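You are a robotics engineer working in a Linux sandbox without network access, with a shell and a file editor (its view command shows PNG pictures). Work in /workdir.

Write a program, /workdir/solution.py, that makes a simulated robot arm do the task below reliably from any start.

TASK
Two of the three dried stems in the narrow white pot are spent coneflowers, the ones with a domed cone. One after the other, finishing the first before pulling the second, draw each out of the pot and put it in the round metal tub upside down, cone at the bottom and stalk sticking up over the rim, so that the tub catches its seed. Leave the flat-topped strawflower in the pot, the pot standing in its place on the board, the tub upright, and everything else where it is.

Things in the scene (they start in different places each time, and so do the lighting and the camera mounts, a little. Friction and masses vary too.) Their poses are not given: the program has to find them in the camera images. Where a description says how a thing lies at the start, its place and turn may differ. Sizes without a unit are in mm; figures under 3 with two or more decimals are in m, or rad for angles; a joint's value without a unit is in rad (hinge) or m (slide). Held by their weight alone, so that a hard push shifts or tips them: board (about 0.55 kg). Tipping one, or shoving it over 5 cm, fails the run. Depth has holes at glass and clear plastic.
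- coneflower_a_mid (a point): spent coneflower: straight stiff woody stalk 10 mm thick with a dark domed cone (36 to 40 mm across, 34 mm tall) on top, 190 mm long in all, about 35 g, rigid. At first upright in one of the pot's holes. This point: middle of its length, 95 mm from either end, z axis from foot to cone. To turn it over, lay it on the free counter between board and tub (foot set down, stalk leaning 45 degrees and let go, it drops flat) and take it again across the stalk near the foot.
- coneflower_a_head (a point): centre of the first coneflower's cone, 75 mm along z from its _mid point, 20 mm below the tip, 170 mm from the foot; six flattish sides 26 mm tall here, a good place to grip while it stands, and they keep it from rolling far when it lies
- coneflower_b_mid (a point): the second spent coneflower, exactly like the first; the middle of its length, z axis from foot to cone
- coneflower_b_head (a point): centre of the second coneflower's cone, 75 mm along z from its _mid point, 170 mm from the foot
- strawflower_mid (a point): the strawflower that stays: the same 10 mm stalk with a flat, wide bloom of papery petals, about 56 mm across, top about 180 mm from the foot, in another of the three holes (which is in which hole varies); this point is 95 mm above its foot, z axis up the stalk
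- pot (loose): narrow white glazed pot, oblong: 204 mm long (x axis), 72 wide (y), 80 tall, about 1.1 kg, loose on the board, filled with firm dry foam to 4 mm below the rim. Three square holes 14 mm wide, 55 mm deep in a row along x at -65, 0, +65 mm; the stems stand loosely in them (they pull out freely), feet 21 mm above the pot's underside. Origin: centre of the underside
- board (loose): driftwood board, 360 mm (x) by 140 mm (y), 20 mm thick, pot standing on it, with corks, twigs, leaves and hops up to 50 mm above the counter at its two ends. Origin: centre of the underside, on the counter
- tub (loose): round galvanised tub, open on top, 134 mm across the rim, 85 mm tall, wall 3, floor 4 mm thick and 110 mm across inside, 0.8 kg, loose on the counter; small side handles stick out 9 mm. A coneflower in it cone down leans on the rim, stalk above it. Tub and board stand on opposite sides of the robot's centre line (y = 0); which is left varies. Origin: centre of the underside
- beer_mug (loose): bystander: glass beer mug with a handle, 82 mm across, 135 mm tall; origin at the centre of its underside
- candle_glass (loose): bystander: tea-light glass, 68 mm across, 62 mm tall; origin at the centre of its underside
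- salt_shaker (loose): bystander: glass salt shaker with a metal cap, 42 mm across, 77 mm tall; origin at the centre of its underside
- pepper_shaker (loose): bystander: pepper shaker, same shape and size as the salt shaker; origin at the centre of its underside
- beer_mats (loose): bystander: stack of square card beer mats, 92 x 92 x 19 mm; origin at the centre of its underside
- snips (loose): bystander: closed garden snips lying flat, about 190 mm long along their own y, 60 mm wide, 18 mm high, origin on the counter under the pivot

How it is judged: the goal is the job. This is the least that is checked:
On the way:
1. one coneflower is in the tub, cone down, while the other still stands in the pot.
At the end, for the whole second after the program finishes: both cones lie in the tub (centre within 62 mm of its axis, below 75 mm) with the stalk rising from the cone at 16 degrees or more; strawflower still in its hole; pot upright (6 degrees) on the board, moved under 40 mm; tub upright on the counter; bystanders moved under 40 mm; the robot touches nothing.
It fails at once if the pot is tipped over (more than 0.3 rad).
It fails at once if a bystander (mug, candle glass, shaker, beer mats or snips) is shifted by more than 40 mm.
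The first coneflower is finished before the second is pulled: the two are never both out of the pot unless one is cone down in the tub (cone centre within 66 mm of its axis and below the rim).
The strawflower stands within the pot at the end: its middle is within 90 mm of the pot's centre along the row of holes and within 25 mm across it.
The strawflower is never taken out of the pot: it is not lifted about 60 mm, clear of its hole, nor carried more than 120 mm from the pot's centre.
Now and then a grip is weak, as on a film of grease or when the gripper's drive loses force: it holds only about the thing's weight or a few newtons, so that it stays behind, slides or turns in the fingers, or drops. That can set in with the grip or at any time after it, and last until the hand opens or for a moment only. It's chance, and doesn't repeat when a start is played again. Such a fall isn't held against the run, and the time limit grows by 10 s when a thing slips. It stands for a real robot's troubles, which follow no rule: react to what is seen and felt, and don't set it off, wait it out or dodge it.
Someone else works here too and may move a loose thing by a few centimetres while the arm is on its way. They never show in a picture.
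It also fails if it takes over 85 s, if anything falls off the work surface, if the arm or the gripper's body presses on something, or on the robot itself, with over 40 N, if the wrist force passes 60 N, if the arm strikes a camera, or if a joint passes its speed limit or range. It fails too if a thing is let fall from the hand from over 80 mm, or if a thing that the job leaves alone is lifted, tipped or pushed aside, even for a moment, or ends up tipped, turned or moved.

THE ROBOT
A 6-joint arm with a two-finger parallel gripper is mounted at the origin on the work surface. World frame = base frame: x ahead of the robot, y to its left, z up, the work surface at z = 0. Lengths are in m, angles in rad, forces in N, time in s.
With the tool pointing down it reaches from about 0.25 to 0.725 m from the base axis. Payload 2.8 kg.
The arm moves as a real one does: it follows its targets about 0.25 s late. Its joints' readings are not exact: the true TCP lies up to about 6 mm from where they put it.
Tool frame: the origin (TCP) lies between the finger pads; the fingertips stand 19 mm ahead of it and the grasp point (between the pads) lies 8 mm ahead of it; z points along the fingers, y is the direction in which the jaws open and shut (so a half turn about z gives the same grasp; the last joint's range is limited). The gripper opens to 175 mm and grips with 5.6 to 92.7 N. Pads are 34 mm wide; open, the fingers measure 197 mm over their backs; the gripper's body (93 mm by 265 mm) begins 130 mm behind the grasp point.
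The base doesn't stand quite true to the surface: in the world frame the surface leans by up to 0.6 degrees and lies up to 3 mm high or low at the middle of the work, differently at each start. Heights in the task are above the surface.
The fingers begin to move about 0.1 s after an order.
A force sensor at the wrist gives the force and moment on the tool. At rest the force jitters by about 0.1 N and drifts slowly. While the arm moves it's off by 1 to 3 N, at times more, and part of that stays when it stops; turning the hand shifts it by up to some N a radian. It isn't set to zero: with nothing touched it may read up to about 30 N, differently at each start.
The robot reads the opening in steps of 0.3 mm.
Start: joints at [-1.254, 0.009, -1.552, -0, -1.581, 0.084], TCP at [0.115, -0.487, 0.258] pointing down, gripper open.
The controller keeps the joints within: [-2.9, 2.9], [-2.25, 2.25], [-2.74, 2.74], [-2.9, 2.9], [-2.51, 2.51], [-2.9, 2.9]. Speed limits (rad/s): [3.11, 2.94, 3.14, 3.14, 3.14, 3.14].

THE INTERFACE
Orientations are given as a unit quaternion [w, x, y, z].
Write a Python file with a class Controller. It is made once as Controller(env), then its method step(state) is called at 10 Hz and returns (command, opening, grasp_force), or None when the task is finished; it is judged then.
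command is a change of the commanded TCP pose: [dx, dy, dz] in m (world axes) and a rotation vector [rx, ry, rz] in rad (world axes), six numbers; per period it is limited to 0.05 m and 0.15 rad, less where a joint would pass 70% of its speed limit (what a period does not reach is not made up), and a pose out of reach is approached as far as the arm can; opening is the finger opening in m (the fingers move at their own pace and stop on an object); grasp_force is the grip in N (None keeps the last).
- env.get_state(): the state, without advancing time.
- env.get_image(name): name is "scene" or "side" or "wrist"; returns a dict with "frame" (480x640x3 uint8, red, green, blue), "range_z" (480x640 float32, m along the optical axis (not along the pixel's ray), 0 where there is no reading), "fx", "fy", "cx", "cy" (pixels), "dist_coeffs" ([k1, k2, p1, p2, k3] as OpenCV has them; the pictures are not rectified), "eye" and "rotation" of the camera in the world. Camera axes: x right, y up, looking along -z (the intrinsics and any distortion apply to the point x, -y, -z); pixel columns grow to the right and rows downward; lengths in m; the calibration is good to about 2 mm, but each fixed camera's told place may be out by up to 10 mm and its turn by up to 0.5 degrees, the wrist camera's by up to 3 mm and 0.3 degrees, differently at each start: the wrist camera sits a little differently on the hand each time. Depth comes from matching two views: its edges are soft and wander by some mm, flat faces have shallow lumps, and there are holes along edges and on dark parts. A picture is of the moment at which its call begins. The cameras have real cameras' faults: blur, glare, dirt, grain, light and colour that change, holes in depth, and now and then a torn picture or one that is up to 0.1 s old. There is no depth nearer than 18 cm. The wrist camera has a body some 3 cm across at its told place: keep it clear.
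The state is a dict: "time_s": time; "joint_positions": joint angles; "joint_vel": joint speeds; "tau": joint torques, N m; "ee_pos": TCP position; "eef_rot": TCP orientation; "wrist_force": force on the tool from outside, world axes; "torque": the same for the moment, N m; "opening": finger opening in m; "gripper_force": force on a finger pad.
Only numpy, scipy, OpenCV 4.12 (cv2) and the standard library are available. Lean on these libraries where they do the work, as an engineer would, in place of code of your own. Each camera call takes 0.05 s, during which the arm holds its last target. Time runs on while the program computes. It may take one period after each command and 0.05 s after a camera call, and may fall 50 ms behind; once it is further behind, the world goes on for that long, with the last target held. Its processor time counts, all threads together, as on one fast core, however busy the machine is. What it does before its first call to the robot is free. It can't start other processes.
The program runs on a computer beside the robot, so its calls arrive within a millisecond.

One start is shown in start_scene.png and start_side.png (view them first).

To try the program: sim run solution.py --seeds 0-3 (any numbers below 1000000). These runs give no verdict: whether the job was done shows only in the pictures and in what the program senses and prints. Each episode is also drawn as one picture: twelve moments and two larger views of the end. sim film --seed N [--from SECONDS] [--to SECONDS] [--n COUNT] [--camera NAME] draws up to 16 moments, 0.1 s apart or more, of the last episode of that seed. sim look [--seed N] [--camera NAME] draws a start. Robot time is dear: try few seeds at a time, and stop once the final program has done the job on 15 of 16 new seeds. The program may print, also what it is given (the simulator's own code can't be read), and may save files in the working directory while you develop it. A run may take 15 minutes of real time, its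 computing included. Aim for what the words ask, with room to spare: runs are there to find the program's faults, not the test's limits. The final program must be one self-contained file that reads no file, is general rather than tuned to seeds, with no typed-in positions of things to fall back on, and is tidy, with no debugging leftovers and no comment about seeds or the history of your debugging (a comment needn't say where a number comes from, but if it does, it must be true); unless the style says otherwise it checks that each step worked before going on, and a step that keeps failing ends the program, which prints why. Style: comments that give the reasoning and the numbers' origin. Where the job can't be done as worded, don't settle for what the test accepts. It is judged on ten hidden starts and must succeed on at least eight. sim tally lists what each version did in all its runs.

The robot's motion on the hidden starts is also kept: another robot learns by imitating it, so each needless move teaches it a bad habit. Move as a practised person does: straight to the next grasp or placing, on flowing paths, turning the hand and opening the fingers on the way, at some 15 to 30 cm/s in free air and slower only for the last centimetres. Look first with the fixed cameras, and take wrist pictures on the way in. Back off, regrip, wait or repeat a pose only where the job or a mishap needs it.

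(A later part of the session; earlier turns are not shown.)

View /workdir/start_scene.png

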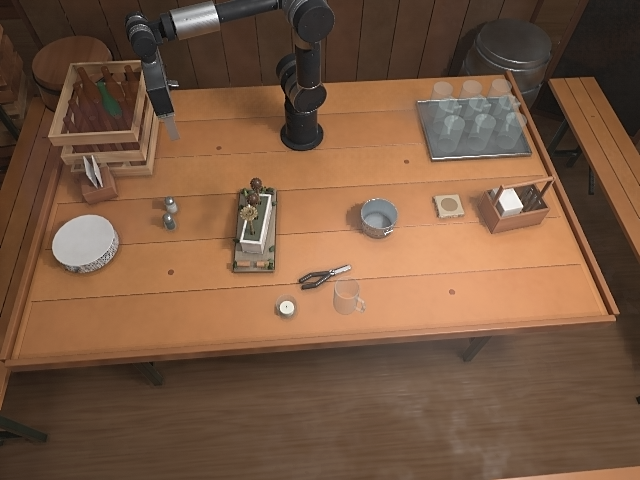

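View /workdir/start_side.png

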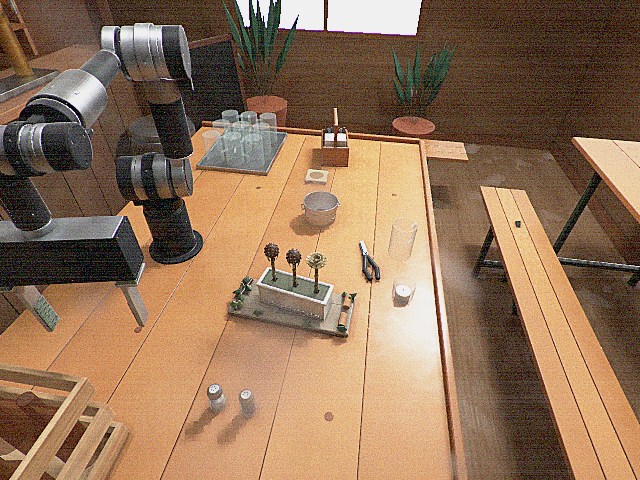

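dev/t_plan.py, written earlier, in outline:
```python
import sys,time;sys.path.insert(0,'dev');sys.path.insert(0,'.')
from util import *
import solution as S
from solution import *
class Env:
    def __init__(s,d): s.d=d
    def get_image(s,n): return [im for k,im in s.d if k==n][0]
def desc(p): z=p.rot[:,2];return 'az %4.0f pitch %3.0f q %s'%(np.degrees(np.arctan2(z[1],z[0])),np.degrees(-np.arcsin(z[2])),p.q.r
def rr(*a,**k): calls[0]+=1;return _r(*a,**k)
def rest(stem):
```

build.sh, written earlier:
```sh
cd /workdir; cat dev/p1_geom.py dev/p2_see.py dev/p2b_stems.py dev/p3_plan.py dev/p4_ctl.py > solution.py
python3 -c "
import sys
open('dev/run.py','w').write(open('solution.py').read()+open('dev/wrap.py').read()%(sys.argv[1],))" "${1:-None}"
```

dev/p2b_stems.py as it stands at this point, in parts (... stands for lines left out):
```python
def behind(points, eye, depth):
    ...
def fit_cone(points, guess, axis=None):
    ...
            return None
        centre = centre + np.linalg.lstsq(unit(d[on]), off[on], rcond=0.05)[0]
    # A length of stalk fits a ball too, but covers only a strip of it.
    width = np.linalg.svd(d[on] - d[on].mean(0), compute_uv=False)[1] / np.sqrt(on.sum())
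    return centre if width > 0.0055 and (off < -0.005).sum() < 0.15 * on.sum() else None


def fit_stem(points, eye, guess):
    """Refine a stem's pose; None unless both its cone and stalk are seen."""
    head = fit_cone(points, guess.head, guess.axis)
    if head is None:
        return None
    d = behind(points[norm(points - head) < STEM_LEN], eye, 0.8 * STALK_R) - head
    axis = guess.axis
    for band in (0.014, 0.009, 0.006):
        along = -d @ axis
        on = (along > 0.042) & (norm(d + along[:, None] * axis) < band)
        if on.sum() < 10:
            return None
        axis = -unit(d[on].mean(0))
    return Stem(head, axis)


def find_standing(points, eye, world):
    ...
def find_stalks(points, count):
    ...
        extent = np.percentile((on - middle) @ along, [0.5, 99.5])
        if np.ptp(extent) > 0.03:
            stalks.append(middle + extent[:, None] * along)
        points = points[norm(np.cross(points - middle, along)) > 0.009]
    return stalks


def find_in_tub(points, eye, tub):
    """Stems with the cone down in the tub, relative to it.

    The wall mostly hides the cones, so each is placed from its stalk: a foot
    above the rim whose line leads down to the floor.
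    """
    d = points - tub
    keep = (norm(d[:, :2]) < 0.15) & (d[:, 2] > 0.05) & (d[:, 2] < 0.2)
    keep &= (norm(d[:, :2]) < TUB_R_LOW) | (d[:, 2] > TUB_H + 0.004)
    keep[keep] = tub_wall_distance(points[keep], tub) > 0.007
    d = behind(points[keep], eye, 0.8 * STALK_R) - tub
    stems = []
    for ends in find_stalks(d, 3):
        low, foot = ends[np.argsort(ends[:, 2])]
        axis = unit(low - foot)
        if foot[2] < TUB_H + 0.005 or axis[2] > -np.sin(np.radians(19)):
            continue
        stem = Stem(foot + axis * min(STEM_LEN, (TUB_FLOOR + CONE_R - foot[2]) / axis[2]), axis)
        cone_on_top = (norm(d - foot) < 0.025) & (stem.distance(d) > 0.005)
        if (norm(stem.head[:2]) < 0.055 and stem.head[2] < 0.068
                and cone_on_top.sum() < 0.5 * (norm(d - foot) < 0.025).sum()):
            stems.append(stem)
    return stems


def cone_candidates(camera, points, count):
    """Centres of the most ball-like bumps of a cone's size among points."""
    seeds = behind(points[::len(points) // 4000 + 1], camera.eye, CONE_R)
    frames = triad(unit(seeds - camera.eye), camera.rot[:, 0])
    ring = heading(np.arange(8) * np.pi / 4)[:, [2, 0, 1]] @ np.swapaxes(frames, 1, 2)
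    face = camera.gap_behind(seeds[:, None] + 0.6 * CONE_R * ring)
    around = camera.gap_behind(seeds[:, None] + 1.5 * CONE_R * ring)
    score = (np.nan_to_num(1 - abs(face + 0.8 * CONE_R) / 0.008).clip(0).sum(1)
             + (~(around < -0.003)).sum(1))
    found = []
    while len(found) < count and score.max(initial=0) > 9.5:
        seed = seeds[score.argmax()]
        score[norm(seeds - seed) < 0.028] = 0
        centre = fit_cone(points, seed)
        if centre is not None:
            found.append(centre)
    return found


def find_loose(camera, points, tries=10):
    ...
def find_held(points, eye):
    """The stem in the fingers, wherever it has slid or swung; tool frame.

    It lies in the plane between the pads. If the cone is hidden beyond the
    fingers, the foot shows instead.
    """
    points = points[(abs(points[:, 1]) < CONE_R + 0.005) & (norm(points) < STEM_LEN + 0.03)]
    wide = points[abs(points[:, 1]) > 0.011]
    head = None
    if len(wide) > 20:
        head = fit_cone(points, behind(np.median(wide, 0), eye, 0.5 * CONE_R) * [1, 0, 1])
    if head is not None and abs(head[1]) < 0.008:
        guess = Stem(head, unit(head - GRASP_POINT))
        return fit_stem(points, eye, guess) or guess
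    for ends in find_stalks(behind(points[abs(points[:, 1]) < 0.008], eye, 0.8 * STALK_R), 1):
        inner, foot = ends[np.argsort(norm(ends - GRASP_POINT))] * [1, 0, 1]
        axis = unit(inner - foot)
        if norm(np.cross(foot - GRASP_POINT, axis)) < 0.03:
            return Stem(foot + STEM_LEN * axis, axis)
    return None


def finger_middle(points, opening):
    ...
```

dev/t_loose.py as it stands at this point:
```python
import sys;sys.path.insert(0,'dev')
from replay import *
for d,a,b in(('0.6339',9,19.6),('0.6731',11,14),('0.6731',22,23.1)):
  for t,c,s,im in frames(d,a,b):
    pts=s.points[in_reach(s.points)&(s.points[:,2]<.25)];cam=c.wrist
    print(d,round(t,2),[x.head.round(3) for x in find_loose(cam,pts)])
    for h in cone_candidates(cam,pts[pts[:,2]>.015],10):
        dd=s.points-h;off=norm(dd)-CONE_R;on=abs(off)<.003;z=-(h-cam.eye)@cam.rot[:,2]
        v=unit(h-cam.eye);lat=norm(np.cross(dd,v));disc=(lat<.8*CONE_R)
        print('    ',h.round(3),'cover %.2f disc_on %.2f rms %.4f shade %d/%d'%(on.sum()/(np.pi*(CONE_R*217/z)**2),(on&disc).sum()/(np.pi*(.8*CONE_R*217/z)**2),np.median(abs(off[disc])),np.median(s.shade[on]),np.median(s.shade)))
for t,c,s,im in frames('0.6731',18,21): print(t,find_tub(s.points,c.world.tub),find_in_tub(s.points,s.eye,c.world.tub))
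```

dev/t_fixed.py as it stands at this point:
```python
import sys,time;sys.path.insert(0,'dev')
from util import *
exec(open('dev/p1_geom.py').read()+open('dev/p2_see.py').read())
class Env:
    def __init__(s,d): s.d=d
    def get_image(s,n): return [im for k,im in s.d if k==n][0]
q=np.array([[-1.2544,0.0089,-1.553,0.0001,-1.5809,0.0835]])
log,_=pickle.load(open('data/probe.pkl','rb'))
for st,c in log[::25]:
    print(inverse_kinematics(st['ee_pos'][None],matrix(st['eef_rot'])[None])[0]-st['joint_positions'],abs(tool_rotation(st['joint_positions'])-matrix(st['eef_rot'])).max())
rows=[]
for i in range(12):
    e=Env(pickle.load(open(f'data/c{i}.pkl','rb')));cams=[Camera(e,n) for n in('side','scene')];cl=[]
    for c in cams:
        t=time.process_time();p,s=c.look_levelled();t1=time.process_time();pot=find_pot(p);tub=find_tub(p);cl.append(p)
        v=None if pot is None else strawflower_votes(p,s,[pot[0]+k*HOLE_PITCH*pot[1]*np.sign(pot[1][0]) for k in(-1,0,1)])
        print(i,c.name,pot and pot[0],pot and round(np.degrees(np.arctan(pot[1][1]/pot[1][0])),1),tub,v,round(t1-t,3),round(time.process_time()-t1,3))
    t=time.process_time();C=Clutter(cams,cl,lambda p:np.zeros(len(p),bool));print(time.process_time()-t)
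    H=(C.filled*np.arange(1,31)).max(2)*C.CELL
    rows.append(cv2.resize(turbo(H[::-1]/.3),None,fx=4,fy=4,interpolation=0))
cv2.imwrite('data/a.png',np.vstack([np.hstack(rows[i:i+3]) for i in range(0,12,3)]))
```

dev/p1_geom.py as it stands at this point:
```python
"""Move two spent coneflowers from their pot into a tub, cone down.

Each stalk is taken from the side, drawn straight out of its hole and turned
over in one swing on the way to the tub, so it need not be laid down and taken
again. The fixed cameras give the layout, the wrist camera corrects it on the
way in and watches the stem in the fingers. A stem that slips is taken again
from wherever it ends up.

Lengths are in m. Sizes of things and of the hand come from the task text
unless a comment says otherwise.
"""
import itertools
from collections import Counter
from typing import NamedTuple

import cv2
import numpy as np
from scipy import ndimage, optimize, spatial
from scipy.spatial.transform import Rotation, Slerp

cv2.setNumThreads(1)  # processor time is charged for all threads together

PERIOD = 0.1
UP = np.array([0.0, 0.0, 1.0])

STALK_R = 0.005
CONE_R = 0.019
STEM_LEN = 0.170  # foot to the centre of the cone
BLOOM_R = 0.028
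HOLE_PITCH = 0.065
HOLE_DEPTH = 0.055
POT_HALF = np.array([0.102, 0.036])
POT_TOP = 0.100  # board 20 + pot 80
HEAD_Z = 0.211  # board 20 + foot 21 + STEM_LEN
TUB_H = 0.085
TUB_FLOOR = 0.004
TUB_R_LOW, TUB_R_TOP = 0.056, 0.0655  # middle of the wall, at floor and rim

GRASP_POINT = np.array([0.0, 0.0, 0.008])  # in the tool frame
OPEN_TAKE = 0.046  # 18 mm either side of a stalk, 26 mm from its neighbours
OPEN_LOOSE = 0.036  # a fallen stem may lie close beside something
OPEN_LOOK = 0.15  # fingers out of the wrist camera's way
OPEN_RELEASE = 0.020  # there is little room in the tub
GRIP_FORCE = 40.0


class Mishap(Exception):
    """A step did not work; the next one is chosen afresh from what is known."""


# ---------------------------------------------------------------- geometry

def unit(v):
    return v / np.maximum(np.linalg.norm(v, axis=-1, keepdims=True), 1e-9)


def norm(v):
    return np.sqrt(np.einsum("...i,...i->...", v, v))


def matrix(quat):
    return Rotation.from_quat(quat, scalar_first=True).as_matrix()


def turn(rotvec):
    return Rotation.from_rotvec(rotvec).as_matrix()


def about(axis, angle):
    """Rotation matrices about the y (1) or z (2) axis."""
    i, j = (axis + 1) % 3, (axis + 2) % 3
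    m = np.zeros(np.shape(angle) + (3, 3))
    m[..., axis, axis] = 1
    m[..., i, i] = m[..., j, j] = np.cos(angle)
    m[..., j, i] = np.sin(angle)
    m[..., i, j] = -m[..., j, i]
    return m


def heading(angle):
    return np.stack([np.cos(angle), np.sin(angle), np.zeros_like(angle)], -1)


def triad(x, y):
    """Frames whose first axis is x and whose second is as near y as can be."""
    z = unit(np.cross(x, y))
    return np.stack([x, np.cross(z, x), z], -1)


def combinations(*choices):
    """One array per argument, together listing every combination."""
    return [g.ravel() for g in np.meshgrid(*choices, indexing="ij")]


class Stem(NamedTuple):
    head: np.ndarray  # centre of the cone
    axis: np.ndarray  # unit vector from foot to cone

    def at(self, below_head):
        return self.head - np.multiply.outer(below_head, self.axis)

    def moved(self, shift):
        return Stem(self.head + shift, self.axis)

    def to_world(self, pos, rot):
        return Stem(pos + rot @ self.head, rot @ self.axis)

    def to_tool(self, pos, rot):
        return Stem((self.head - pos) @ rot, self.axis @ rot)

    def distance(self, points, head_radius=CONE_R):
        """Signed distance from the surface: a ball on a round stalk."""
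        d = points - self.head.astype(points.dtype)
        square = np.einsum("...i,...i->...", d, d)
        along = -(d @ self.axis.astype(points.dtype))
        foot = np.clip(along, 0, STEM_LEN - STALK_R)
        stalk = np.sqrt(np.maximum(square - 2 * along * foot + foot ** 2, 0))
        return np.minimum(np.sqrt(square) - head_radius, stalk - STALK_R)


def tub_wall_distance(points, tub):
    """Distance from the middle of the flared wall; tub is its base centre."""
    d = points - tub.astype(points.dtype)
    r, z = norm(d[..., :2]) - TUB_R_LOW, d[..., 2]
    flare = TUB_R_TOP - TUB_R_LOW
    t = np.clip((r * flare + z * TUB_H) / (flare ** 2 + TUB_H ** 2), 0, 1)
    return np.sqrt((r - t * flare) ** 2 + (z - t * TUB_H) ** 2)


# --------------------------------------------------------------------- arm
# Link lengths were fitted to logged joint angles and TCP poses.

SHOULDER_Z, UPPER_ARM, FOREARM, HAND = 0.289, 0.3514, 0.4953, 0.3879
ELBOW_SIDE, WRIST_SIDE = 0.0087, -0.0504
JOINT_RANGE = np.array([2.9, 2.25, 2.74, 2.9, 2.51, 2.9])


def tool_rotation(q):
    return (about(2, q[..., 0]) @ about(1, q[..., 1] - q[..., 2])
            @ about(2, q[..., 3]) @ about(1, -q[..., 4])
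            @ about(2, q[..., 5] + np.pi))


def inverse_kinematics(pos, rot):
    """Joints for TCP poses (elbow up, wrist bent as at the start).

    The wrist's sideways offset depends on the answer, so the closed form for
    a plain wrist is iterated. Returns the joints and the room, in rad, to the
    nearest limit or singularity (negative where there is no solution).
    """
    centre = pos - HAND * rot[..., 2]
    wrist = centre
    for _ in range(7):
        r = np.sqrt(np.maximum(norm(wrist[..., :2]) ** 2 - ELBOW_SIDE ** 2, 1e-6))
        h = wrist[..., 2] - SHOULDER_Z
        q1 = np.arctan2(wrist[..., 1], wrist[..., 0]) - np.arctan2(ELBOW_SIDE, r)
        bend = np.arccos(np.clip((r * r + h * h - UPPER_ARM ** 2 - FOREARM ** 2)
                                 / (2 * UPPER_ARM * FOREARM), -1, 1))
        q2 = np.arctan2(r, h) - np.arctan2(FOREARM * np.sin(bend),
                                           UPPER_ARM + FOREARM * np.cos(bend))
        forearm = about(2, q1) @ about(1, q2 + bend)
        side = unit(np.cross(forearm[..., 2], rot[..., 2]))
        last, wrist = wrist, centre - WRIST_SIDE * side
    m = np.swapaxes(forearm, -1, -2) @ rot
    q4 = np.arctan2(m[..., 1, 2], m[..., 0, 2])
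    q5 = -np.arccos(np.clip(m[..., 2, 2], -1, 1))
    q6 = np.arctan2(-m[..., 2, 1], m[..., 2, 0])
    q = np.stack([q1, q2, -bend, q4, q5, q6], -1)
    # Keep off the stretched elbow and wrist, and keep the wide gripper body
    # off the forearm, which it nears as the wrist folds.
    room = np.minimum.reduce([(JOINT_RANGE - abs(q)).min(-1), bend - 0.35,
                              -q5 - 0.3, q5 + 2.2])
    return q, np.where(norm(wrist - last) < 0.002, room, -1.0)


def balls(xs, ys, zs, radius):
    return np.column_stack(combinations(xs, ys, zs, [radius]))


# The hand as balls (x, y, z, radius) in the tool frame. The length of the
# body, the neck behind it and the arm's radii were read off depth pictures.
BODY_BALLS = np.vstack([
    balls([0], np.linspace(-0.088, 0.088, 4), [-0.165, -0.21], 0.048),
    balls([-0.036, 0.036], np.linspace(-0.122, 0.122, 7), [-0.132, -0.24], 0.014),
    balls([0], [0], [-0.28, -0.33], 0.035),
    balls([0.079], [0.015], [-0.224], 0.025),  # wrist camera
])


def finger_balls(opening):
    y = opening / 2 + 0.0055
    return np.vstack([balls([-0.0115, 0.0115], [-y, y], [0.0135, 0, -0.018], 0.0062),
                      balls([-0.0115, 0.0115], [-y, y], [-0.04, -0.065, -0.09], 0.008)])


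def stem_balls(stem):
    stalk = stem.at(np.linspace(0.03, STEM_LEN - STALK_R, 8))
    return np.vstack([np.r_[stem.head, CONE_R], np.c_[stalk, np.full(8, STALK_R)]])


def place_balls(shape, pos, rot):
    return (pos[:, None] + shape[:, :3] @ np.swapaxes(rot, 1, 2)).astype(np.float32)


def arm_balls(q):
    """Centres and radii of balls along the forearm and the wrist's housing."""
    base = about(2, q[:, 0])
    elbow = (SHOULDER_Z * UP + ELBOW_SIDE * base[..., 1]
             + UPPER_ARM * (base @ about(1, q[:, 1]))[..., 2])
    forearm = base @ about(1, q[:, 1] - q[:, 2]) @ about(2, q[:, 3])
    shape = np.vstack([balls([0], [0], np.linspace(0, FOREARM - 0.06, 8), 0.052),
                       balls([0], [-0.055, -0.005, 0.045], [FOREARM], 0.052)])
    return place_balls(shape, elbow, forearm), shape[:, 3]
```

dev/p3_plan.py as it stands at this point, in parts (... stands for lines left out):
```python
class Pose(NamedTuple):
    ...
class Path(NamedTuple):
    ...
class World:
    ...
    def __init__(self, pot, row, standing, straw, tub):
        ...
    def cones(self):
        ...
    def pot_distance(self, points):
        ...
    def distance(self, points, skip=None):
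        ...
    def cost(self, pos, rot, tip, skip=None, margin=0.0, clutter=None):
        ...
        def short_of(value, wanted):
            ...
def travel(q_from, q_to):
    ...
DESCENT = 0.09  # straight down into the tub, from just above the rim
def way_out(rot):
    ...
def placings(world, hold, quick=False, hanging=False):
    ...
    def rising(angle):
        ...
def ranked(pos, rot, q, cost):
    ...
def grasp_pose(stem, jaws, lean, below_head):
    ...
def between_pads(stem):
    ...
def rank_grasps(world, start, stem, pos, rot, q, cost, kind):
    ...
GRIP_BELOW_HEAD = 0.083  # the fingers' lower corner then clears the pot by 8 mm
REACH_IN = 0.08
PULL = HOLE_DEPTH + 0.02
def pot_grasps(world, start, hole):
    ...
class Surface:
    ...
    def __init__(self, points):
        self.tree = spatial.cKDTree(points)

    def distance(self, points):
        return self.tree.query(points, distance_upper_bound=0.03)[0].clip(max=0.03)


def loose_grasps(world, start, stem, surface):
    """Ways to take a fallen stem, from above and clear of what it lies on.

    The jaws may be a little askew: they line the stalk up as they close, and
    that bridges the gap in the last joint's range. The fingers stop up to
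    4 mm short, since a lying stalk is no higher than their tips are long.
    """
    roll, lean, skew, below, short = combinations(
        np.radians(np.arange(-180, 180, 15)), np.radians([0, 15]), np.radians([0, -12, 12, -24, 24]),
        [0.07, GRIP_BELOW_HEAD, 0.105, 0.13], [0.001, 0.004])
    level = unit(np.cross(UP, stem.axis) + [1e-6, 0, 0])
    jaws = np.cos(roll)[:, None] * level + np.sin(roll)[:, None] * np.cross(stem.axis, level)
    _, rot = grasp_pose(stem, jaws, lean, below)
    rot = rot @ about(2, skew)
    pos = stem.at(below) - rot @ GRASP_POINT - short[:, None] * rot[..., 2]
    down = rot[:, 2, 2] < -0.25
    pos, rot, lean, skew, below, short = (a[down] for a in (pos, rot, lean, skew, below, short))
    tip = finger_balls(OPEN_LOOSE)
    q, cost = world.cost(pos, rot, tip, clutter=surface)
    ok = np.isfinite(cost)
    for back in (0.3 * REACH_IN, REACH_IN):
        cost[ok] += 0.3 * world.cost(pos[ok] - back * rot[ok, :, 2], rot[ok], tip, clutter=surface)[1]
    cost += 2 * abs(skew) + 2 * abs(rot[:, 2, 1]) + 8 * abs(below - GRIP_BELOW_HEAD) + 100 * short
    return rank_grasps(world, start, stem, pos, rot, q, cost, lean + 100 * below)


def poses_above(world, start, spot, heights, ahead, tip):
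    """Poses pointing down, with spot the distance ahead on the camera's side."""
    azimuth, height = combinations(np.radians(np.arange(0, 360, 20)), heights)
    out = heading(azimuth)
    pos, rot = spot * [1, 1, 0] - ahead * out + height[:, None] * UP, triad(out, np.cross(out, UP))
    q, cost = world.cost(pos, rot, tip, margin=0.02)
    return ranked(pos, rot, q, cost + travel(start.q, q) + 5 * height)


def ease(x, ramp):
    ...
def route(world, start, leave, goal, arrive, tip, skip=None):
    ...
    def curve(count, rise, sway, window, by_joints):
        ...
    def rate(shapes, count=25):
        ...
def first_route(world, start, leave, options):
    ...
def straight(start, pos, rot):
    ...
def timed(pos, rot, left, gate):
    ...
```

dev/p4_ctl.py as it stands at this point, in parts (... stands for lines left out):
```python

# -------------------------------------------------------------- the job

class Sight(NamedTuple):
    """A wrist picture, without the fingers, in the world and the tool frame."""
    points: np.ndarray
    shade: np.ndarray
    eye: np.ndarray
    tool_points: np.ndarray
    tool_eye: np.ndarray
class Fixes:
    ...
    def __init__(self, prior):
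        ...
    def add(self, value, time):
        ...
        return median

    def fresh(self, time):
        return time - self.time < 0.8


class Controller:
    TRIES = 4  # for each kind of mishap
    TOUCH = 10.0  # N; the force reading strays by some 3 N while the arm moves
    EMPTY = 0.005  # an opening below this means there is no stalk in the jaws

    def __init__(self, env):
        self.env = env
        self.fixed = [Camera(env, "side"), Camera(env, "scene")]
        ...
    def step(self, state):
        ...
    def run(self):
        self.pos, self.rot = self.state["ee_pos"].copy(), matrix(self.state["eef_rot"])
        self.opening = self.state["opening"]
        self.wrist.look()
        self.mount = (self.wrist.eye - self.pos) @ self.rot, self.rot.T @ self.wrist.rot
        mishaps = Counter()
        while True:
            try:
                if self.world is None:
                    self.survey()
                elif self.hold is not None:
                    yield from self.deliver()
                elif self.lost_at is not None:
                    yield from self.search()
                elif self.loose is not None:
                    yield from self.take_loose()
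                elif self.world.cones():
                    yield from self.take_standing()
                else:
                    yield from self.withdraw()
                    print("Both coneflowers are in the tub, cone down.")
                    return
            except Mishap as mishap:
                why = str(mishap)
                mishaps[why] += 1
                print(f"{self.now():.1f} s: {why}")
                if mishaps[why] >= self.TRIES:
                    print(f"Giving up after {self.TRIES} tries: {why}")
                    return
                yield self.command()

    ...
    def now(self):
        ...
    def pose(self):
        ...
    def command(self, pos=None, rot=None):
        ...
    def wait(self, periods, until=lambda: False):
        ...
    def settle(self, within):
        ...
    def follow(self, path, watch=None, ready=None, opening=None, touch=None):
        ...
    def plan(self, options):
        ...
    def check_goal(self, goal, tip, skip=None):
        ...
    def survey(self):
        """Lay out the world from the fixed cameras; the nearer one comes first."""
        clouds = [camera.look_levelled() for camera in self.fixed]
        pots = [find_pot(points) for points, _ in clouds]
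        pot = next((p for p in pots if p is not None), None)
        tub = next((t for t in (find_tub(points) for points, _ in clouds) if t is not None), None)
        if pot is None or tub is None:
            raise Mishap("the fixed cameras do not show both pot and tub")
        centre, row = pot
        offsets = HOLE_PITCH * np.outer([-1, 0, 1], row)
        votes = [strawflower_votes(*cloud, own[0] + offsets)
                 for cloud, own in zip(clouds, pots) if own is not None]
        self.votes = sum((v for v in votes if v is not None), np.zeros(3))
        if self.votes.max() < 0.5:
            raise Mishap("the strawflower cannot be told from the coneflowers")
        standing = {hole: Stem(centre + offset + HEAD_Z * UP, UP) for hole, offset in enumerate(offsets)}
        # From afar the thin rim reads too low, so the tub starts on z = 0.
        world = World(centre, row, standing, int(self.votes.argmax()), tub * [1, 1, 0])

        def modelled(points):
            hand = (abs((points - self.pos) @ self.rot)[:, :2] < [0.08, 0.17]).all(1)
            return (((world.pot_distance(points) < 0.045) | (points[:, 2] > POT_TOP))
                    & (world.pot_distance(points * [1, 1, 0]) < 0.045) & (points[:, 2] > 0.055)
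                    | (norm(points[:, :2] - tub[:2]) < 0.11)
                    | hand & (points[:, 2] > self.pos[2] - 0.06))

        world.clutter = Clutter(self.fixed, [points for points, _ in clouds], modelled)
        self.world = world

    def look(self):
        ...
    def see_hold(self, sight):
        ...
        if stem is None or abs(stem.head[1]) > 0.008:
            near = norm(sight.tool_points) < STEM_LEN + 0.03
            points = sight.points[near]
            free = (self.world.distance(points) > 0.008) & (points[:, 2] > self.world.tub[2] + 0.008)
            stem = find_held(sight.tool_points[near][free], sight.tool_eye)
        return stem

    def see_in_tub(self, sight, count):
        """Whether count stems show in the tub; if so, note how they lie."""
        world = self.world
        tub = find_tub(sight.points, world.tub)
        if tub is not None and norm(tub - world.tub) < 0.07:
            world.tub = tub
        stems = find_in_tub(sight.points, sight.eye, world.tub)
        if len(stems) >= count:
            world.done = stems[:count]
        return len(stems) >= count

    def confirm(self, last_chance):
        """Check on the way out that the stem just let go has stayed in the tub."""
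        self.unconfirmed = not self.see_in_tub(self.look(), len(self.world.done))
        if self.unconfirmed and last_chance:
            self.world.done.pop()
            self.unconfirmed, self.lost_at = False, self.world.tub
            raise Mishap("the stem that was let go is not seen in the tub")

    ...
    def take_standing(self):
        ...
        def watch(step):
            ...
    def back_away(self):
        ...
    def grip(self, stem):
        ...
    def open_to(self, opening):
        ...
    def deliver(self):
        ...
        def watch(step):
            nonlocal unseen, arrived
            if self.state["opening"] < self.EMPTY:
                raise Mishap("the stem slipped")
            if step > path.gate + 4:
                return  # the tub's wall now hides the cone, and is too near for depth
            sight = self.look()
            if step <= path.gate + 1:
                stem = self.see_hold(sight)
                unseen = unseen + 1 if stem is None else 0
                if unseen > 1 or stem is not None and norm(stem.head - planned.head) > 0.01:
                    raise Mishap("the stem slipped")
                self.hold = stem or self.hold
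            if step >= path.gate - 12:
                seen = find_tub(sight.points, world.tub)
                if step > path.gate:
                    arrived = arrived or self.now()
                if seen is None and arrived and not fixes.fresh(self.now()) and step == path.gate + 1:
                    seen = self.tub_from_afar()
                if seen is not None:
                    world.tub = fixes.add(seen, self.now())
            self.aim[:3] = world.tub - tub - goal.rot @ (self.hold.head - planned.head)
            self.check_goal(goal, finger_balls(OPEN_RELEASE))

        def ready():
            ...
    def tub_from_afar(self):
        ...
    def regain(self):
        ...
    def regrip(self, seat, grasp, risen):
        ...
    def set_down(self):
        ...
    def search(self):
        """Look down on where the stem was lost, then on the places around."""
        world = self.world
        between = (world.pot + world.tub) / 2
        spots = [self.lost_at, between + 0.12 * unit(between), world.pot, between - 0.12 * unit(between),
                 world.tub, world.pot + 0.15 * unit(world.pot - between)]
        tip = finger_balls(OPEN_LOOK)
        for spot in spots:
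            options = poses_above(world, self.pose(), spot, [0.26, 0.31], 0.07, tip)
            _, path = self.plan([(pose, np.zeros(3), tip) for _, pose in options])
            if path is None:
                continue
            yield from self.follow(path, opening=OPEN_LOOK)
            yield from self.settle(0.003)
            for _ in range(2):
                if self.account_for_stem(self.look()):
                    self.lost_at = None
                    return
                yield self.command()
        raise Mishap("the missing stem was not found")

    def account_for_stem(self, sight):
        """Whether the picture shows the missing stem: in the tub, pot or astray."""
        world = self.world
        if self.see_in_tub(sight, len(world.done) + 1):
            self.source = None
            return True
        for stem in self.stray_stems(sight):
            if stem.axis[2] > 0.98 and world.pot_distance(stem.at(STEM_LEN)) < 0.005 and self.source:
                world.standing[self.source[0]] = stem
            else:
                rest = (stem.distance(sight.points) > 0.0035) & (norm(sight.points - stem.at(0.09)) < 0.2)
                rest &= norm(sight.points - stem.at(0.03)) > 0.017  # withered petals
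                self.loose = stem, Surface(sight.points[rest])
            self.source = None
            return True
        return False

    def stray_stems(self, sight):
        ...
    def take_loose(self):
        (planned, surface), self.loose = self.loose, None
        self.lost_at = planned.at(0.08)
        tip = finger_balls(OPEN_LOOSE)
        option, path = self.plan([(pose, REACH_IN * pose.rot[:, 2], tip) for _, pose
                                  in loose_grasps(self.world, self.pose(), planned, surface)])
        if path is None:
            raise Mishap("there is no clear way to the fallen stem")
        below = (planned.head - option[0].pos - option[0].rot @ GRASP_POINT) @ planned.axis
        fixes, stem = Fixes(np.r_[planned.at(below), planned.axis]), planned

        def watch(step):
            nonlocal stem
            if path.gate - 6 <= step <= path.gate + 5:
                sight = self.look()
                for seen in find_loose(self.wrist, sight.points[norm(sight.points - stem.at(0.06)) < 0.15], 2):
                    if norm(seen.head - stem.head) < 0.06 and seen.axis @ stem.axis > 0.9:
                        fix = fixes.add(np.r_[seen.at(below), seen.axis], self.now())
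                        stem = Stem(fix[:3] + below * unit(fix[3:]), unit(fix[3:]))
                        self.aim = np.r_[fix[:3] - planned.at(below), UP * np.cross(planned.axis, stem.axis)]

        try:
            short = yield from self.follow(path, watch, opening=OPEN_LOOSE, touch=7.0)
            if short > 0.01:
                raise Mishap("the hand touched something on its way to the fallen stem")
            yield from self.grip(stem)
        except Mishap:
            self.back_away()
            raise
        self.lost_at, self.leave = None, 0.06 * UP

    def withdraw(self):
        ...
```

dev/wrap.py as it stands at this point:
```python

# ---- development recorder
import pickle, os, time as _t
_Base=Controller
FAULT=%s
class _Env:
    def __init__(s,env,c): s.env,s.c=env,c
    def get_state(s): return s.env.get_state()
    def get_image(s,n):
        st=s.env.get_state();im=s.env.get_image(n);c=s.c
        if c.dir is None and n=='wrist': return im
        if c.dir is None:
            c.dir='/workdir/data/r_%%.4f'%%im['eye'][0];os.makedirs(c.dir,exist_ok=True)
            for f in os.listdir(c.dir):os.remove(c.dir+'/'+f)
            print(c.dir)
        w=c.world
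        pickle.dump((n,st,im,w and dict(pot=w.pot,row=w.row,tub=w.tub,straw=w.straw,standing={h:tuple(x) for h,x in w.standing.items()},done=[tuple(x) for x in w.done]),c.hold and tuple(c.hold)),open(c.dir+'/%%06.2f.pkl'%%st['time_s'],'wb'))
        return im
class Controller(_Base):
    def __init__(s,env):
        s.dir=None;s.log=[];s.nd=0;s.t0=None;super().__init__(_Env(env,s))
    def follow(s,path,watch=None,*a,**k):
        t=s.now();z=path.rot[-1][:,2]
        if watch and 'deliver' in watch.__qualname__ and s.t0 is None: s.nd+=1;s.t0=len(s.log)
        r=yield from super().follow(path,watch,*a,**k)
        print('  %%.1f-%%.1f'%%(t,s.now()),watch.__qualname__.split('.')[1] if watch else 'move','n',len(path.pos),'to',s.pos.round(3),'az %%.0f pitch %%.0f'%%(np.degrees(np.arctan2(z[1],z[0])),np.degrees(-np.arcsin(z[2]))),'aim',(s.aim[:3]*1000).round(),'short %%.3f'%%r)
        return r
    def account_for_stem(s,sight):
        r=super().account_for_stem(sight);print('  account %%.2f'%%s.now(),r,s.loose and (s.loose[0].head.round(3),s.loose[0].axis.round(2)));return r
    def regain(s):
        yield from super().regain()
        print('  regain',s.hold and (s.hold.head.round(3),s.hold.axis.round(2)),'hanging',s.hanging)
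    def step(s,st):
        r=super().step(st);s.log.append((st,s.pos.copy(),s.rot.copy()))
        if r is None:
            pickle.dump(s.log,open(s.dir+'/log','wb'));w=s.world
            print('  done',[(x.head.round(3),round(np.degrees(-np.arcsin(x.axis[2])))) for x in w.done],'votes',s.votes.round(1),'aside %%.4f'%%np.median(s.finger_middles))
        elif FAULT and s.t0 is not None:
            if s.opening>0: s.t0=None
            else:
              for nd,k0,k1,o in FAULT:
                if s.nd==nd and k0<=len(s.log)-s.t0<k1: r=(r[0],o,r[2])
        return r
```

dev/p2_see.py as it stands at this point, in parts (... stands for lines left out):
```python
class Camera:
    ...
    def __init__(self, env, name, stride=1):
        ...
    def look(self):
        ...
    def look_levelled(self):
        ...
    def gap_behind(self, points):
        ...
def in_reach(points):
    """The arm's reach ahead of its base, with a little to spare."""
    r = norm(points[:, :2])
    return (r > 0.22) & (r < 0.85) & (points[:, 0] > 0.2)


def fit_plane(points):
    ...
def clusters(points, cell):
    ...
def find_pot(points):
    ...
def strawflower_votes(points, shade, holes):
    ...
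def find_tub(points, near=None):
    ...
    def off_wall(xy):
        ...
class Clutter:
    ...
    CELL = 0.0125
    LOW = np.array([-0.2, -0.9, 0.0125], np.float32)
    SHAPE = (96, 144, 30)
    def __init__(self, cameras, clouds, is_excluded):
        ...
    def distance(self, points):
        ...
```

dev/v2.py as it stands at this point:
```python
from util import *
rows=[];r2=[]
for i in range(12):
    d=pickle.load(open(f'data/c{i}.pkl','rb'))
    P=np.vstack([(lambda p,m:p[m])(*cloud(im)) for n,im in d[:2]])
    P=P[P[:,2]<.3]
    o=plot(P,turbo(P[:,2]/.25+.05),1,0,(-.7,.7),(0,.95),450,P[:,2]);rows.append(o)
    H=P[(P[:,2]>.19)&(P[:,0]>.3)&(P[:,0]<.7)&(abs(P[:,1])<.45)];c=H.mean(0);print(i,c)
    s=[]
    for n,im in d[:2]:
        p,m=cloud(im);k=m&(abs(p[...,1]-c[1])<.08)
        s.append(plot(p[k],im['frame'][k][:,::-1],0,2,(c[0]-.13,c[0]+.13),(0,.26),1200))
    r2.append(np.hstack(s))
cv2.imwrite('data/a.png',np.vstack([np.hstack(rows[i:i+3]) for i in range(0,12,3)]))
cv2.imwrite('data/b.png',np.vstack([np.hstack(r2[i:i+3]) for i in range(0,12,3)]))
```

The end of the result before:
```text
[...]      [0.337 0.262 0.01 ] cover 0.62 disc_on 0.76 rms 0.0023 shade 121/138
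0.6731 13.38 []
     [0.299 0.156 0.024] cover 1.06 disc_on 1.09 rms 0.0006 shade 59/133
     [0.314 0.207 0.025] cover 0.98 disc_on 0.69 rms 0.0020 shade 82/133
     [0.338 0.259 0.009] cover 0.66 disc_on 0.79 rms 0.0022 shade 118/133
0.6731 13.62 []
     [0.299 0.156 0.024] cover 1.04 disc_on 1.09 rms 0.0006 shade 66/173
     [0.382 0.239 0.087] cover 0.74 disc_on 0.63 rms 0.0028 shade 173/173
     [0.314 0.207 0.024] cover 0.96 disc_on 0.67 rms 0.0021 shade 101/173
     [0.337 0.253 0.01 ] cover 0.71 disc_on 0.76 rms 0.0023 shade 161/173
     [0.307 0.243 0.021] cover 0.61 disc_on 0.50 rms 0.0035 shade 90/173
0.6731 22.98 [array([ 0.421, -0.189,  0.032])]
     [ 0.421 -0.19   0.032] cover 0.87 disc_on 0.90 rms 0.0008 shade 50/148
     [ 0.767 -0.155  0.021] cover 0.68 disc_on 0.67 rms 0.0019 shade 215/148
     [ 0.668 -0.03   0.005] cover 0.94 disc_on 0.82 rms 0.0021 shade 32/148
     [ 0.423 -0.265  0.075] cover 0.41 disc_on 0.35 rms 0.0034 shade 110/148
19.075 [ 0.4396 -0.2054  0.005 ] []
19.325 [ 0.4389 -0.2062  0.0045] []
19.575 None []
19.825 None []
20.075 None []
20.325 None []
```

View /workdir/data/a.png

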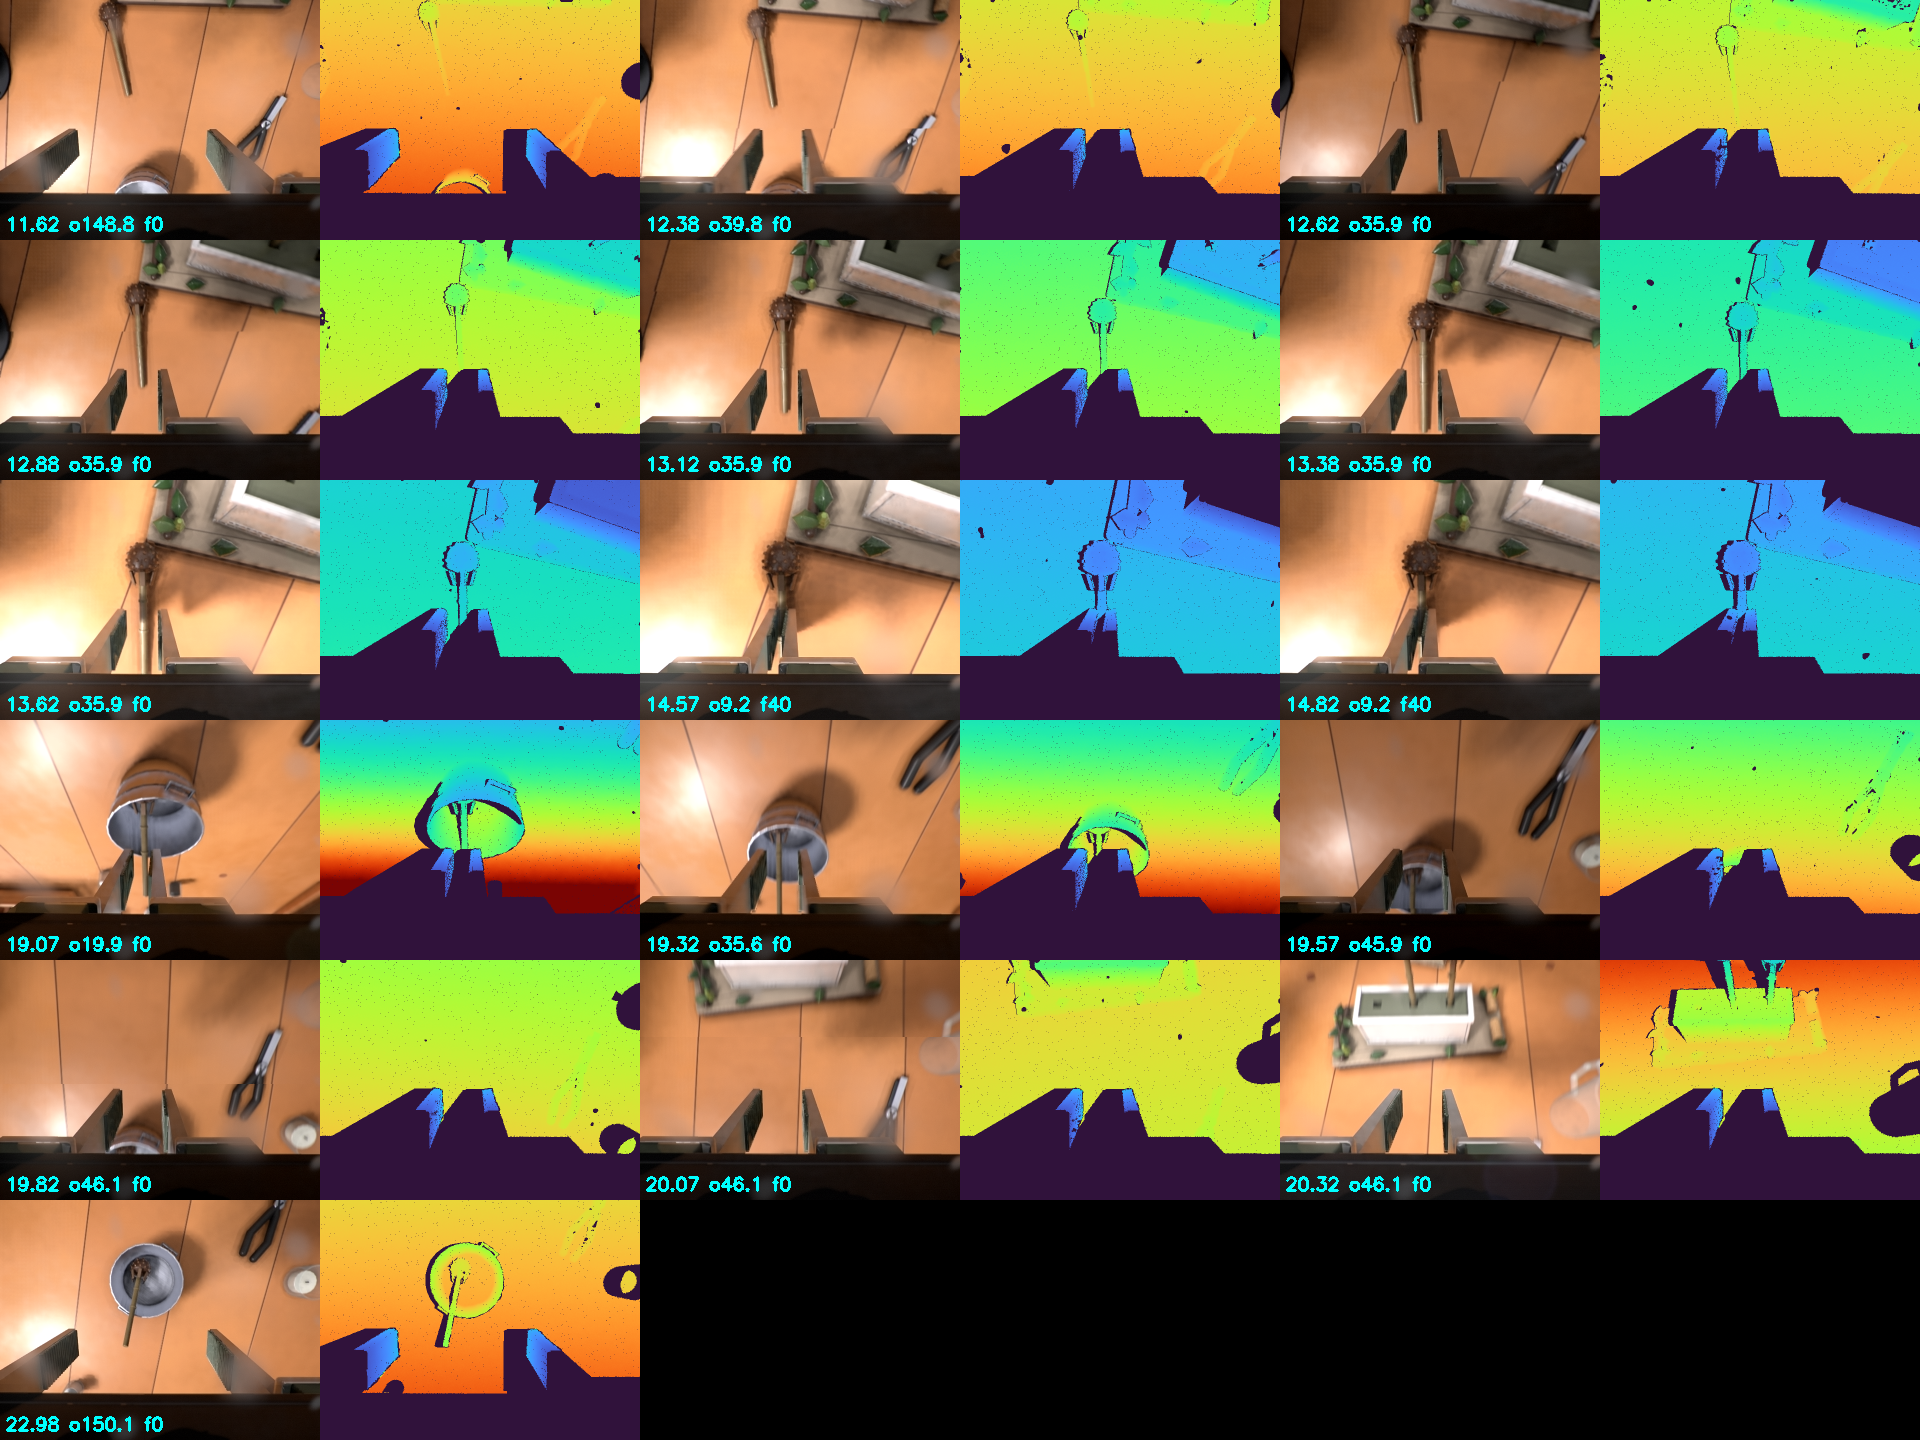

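```bash
cd /workdir; python3 - <<'E'
def rep(a,b):
    global s
    assert s.count(a)>=1,a
    s=s.replace(a,b)
s=open('dev/p2b_stems.py').read()
rep('''def fit_stem(points, eye, guess):''','''def is_round(points, centre):
    """Cones fit their ball to about 0.5 mm; corners, corks and leaves, which
    can also be fitted, miss it by 1.3 mm or more."""
    off = abs(norm(points - centre) - CONE_R)
    return np.median(off[off < 0.005]) < 0.0011


def fit_stem(points, eye, guess):''')
rep('''def find_in_tub(points, eye, tub):''','''def find_in_tub(points, eye, tub, whole):''')
rep('''    The wall mostly hides the cones, so each is placed from its stalk: a foot
    above the rim whose line leads down to the floor.
''','''    The wall mostly hides the cones, so each is placed from its stalk: a line
    that leads down to the floor. If whole is set it must be seen to rise
    above the rim; otherwise the fingers may hide its upper end.
''')
rep("if foot[2] < TUB_H + 0.005 or axis","if whole and foot[2] < TUB_H + 0.005 or axis")
rep("        if centre is not None:\n            found","        if centre is not None and is_round(points, centre):\n            found")
rep("def cone_candidates(camera, points, count):","def find_cones(camera, points, tries):")
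rep("    while len(found) < count and score.max(initial=0) > 9.5:\n","    for _ in range(tries):\n        if score.max(initial=0) < 9.5:\n            break\n")
rep("cone_candidates(","find_cones(");rep("tries=10","tries=20")
rep("if head is not None and abs(head[1]) < 0.008:","if head is not None and abs(head[1]) < 0.008 and is_round(points, head):")
open('dev/p2b_stems.py','w').write(s)

s=open('dev/p1_geom.py').read()
rep("import itertools\n","import copy\nimport itertools\n")
rep("OPEN_LOOSE = 0.036  # a fallen stem may lie close beside something","OPEN_LOOSE = (0.034, 0.02)  # for a fallen stem; the less if it lies close by something")
open('dev/p1_geom.py','w').write(s)

s=open('dev/p3_plan.py').read()
a=s.index('def loose_grasps');b=s.index('def poses_above')
s=s[:a]+'''def loose_grasps(world, start, stem, surface, opening):
    """Ways to take a fallen stem, from above and clear of what it lies on.

    The jaws may be a little askew: they line the stalk up as they close, and
    that bridges the gap in the last joint's range. The fingers stop up to
    4 mm short, since a lying stalk is no higher than their tips are long.
    """
    most = min(np.degrees(np.arctan((opening - 0.018) / 0.034)), 24)  # still passing the stalk
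    roll, lean, skew, below, short = combinations(
        np.radians(np.arange(-180, 180, 12)), np.radians([-20, 0, 15, 30]),
        np.radians([0] if most < 10 else [0, -most / 2, most / 2, -most, most]),
        [0.06, GRIP_BELOW_HEAD, 0.11, 0.14], [0.001, 0.004])
    level = unit(np.cross(UP, stem.axis) + [1e-6, 0, 0])
    jaws = np.cos(roll)[:, None] * level + np.sin(roll)[:, None] * np.cross(stem.axis, level)
    rot = grasp_pose(stem, jaws, lean, below)[1] @ about(2, skew)
    # A leaning finger reaches further with one corner of its 34 mm wide tip.
    short = short + 0.008 * abs(np.sin(lean))
    pos = stem.at(below) - rot @ GRASP_POINT - short[:, None] * rot[..., 2]
    down = rot[:, 2, 2] < -0.25
    pos, rot, lean, skew, below, short = (a[down] for a in (pos, rot, lean, skew, below, short))
    tip = finger_balls(opening)
    q, cost = world.cost(pos, rot, tip, clutter=surface)
    ok = np.isfinite(cost)
    for back in (0.3 * REACH_IN, REACH_IN):
        cost[ok] += 0.3 * world.cost(pos[ok] - back * rot[ok, :, 2], rot[ok], tip, clutter=surface)[1]
    cost += 2 * abs(skew) + 2 * abs(rot[:, 2, 1]) + 8 * abs(below - GRIP_BELOW_HEAD) + 200 * short
    return rank_grasps(world, start, stem, pos, rot, q, cost, lean + 100 * below)


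'''+s[b:]
open('dev/p3_plan.py','w').write(s)

s=open('dev/p4_ctl.py').read()
rep("TRIES = 4  # for each kind of mishap","TRIES = 5  # for each kind of mishap, with each stem")
rep("                    yield from self.deliver()\n","                    yield from self.deliver()\n                    del mishaps[SLIPPED]\n")
rep('"the stem slipped"','SLIPPED')
rep("class Sight(",'SLIPPED = "the stem slipped"\n\n\nclass Sight(')
rep("TRIES = 5  # for each kind of mishap, with each stem","TRIES = 5  # for each kind of mishap")
rep("        self.world = world\n","        self.world, self.at_start = world, [copy.copy(camera) for camera in self.fixed]\n")
rep("def see_in_tub(self, sight, count):","def see_in_tub(self, sight, count, whole):")
rep("sight.eye, world.tub)\n        if len(stems)","sight.eye, world.tub, whole)\n        if len(stems)")
rep("self.look(), len(self.world.done))","self.look(), len(self.world.done), whole=False)")
rep("len(world.done) + 1):","len(world.done) + 1, whole=True):")
rep('''        """Look down on where the stem was lost, then on the places around."""''','''        """Look down on whatever is new on the counter, then on likely places."""''')
rep('''        spots = [self.lost_at, between + 0.12 * unit(between), world.pot, between - 0.12 * unit(between),
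                 world.tub, world.pot + 0.15 * unit(world.pot - between)]
''','''        spots = self.new_things()[:2] + [self.lost_at, world.tub, world.pot, between]
        spots = [spot for i, spot in enumerate(spots)
                 if all(norm((spot - other)[:2]) > 0.06 for other in spots[:i])]
''')
rep('''    def account_for_stem(''','''    def new_things(self):
        """Cone-high spots where the fixed cameras saw through at the start."""
        world, spots = self.world, []
        hand = np.vstack([BODY_BALLS, finger_balls(self.opening)])
        hand = spatial.cKDTree(place_balls(hand, self.pos[None], self.rot[None])[0])
        for camera, before in zip(self.fixed, self.at_start):
            points = camera.look_levelled()[0]
            points = points[in_reach(points) & (points[:, 2] > 0.018) & (points[:, 2] < TUB_H + 0.05)]
            points = points[before.gap_behind(points) > 0.015]
            points = points[(norm((points - world.tub)[:, :2]) > TUB_R_TOP + 0.015)
                            & (world.pot_distance(points) > 0.012) & (hand.query(points)[0] > 0.05)]
            # A cone covers some 50 to 150 pixels of either picture.
            spots += [(abs(np.log(len(group) / 90)), points[group].mean(0))
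                      for group in clusters(points, 0.008) if len(group) > 12]
        return [spot for _, spot in sorted(spots, key=lambda s: s[0])]

    def account_for_stem(''')
rep('''        tip = finger_balls(OPEN_LOOSE)
        option, path = self.plan([(pose, REACH_IN * pose.rot[:, 2], tip) for _, pose
                                  in loose_grasps(self.world, self.pose(), planned, surface)])
        if path is None:
''','''        for opening in OPEN_LOOSE:
            grasps = loose_grasps(self.world, self.pose(), planned, surface, opening)
            option, path = self.plan([(pose, REACH_IN * pose.rot[:, 2], finger_balls(opening))
                                      for _, pose in grasps])
            if path is not None:
                break
        else:
''')
rep("opening=OPEN_LOOSE, touch","opening=opening, touch")
rep("< 0.15], 2):","< 0.15], 3):")
open('dev/p4_ctl.py','w').write(s)
s=open('dev/p2_see.py').read()
rep("(r > 0.22) & (r < 0.85) & (points[:, 0] > 0.2)","(r > 0.2) & (r < 0.85) & (points[:, 0] > 0.2 * r)")
open('dev/p2_see.py','w').write(s)
s=open('dev/wrap.py').read()
rep("np.arcsin(z[2])","np.arcsin(z[2].clip(-1,1))")
rep("    def regain(s):","    def new_things(s):\n        r=super().new_things();print('  new',[x.round(2) for x in r]);return r\n    def regain(s):")
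open('dev/wrap.py','w').write(s)
E
bash dev/build.sh
cat > dev/t_lg.py <<'E'
import sys;sys.path.insert(0,'dev')
from t_plan import *
rng=np.random.default_rng(int(sys.argv[1]));N=bad=0
for i in range(12):
    c=Controller(Env(pickle.load(open(f'data/c{i}.pkl','rb'))));c.pos,c.rot=st['ee_pos'],matrix(st['eef_rot']);c.survey();w=c.world;del w.standing[w.cones()[0]]
    n=0
    while n<4:
        m=w.pot+(w.tub-w.pot)*rng.uniform(-.3,1.3)+[rng.uniform(-.13,.13),0,0];a=heading(np.array(rng.uniform(0,6.3)))
        stem=Stem(m+.08*a+.02*UP,unit(a+.088*UP));b=stem_balls(stem)
        if (w.distance(b[:,:3])-b[:,3]).min()<0.002 or w.pot_distance(b[:,:3]).min()<.045 or w.clutter.distance(b[:,:3]).min()<.005 or norm(b[:,:2]-w.tub[:2]).min()<.06:continue
        n+=1;N+=1
        g=np.column_stack(combinations(m[0]+np.arange(-.15,.15,.003),m[1]+np.arange(-.15,.15,.003),[0.]));g[w.pot_distance(g)<.034,2]=.02
        c.leave=np.zeros(3);c.pos,c.rot=st['ee_pos'],matrix(st['eef_rot'])
        p=poses_above(w,c.pose(),stem.head,[.26,.31],.07,finger_balls(OPEN_LOOK))
        if not p: print('no lookout',stem);bad+=1;continue
        c.pos,c.rot=p[0][1][:2];t=time.process_time();sf=Surface(g)
        for o in OPEN_LOOSE:
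            gr=loose_grasps(w,c.pose(),stem,sf,o);op,path=c.plan([(x,REACH_IN*x.rot[:,2],finger_balls(o)) for _,x in gr])
            if path is not None:break
        t=time.process_time()-t
        if path is None: bad+=1;print(i,'NOGRASP',len(gr),stem.head.round(2),stem.axis.round(1),'pot %.3f tub %.3f'%(w.pot_distance(stem.at(.08)),norm(stem.at(.08)-w.tub)));continue
        p=op[0];h=between_pads(stem.to_tool(p.pos,p.rot));c.pos,c.rot=p[:2];c.leave=.06*UP
        P,Rr,Q,C=placings(w,h);tip=np.vstack([finger_balls(.01),stem_balls(h)]);o2,r=c.plan([(x,-DESCENT*UP,tip) for _,x in ranked(P,Rr,Q,C+travel(p.q,Q))])
        if r is None: bad+=1;print(i,'NOPLACE',h)
        elif t>1.2:print('slow',t)
print(bad,N)
E
export OMP_NUM_THREADS=1 OPENBLAS_NUM_THREADS=1; for k in 1 2 3; do python3 dev/t_lg.py $k > data/rand$k.txt 2>&1 & done; wait; cat data/rand?.txt
sed -i 's/cone_candidates(cam,pts\[pts\[:,2\]>.015\],10)/[]/; s/s.eye,c.world.tub))/s.eye,c.world.tub,False))/' dev/t_loose.py; python3 dev/t_loose.py
```

```text
7 NOGRASP 0 [ 0.65 -0.34  0.02] [-1.  -0.3  0.1] pot 0.059 tub 0.685
1 48
no lookout Stem(head=array([0.6822, 0.4793, 0.02  ]), axis=array([0.4761, 0.875 , 0.0877]))
no lookout Stem(head=array([0.7156, 0.4901, 0.02  ]), axis=array([ 0.9944, -0.0594,  0.0877]))
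2 48
no lookout Stem(head=array([0.7342, 0.4191, 0.02  ]), axis=array([ 0.9947, -0.0545,  0.0877]))
1 48
0.6339 9.54 []
0.6339 9.69 []
0.6339 11.64 []
0.6339 11.79 []
0.6339 13.64 []
0.6339 13.79 []
0.6339 15.84 []
0.6339 18.29 []
0.6339 18.54 []
0.6339 18.79 [array([ 0.603, -0.219,  0.216])]
0.6339 19.04 [array([ 0.604, -0.219,  0.216])]
0.6339 19.29 [array([ 0.604, -0.219,  0.216])]
0.6339 19.54 [array([ 0.603, -0.22 ,  0.216])]
0.6731 11.62 [array([0.3  , 0.156, 0.023])]
0.6731 12.38 [array([0.3  , 0.156, 0.023])]
0.6731 12.62 [array([0.3  , 0.156, 0.024])]
0.6731 12.88 [array([0.299, 0.156, 0.024])]
0.6731 13.12 [array([0.299, 0.156, 0.024])]
0.6731 13.38 []
0.6731 13.62 []
0.6731 22.98 [array([ 0.421, -0.189,  0.032])]
19.075 [ 0.4396 -0.2054  0.005 ] [Stem(head=array([-0.0199,  0.0354,  0.023 ]), axis=array([-0.0206,  0.836 , -0.5483]))]
19.325 [ 0.4389 -0.2062  0.0045] []
19.575 None []
19.825 None []
20.075 None []
20.325 None []
```

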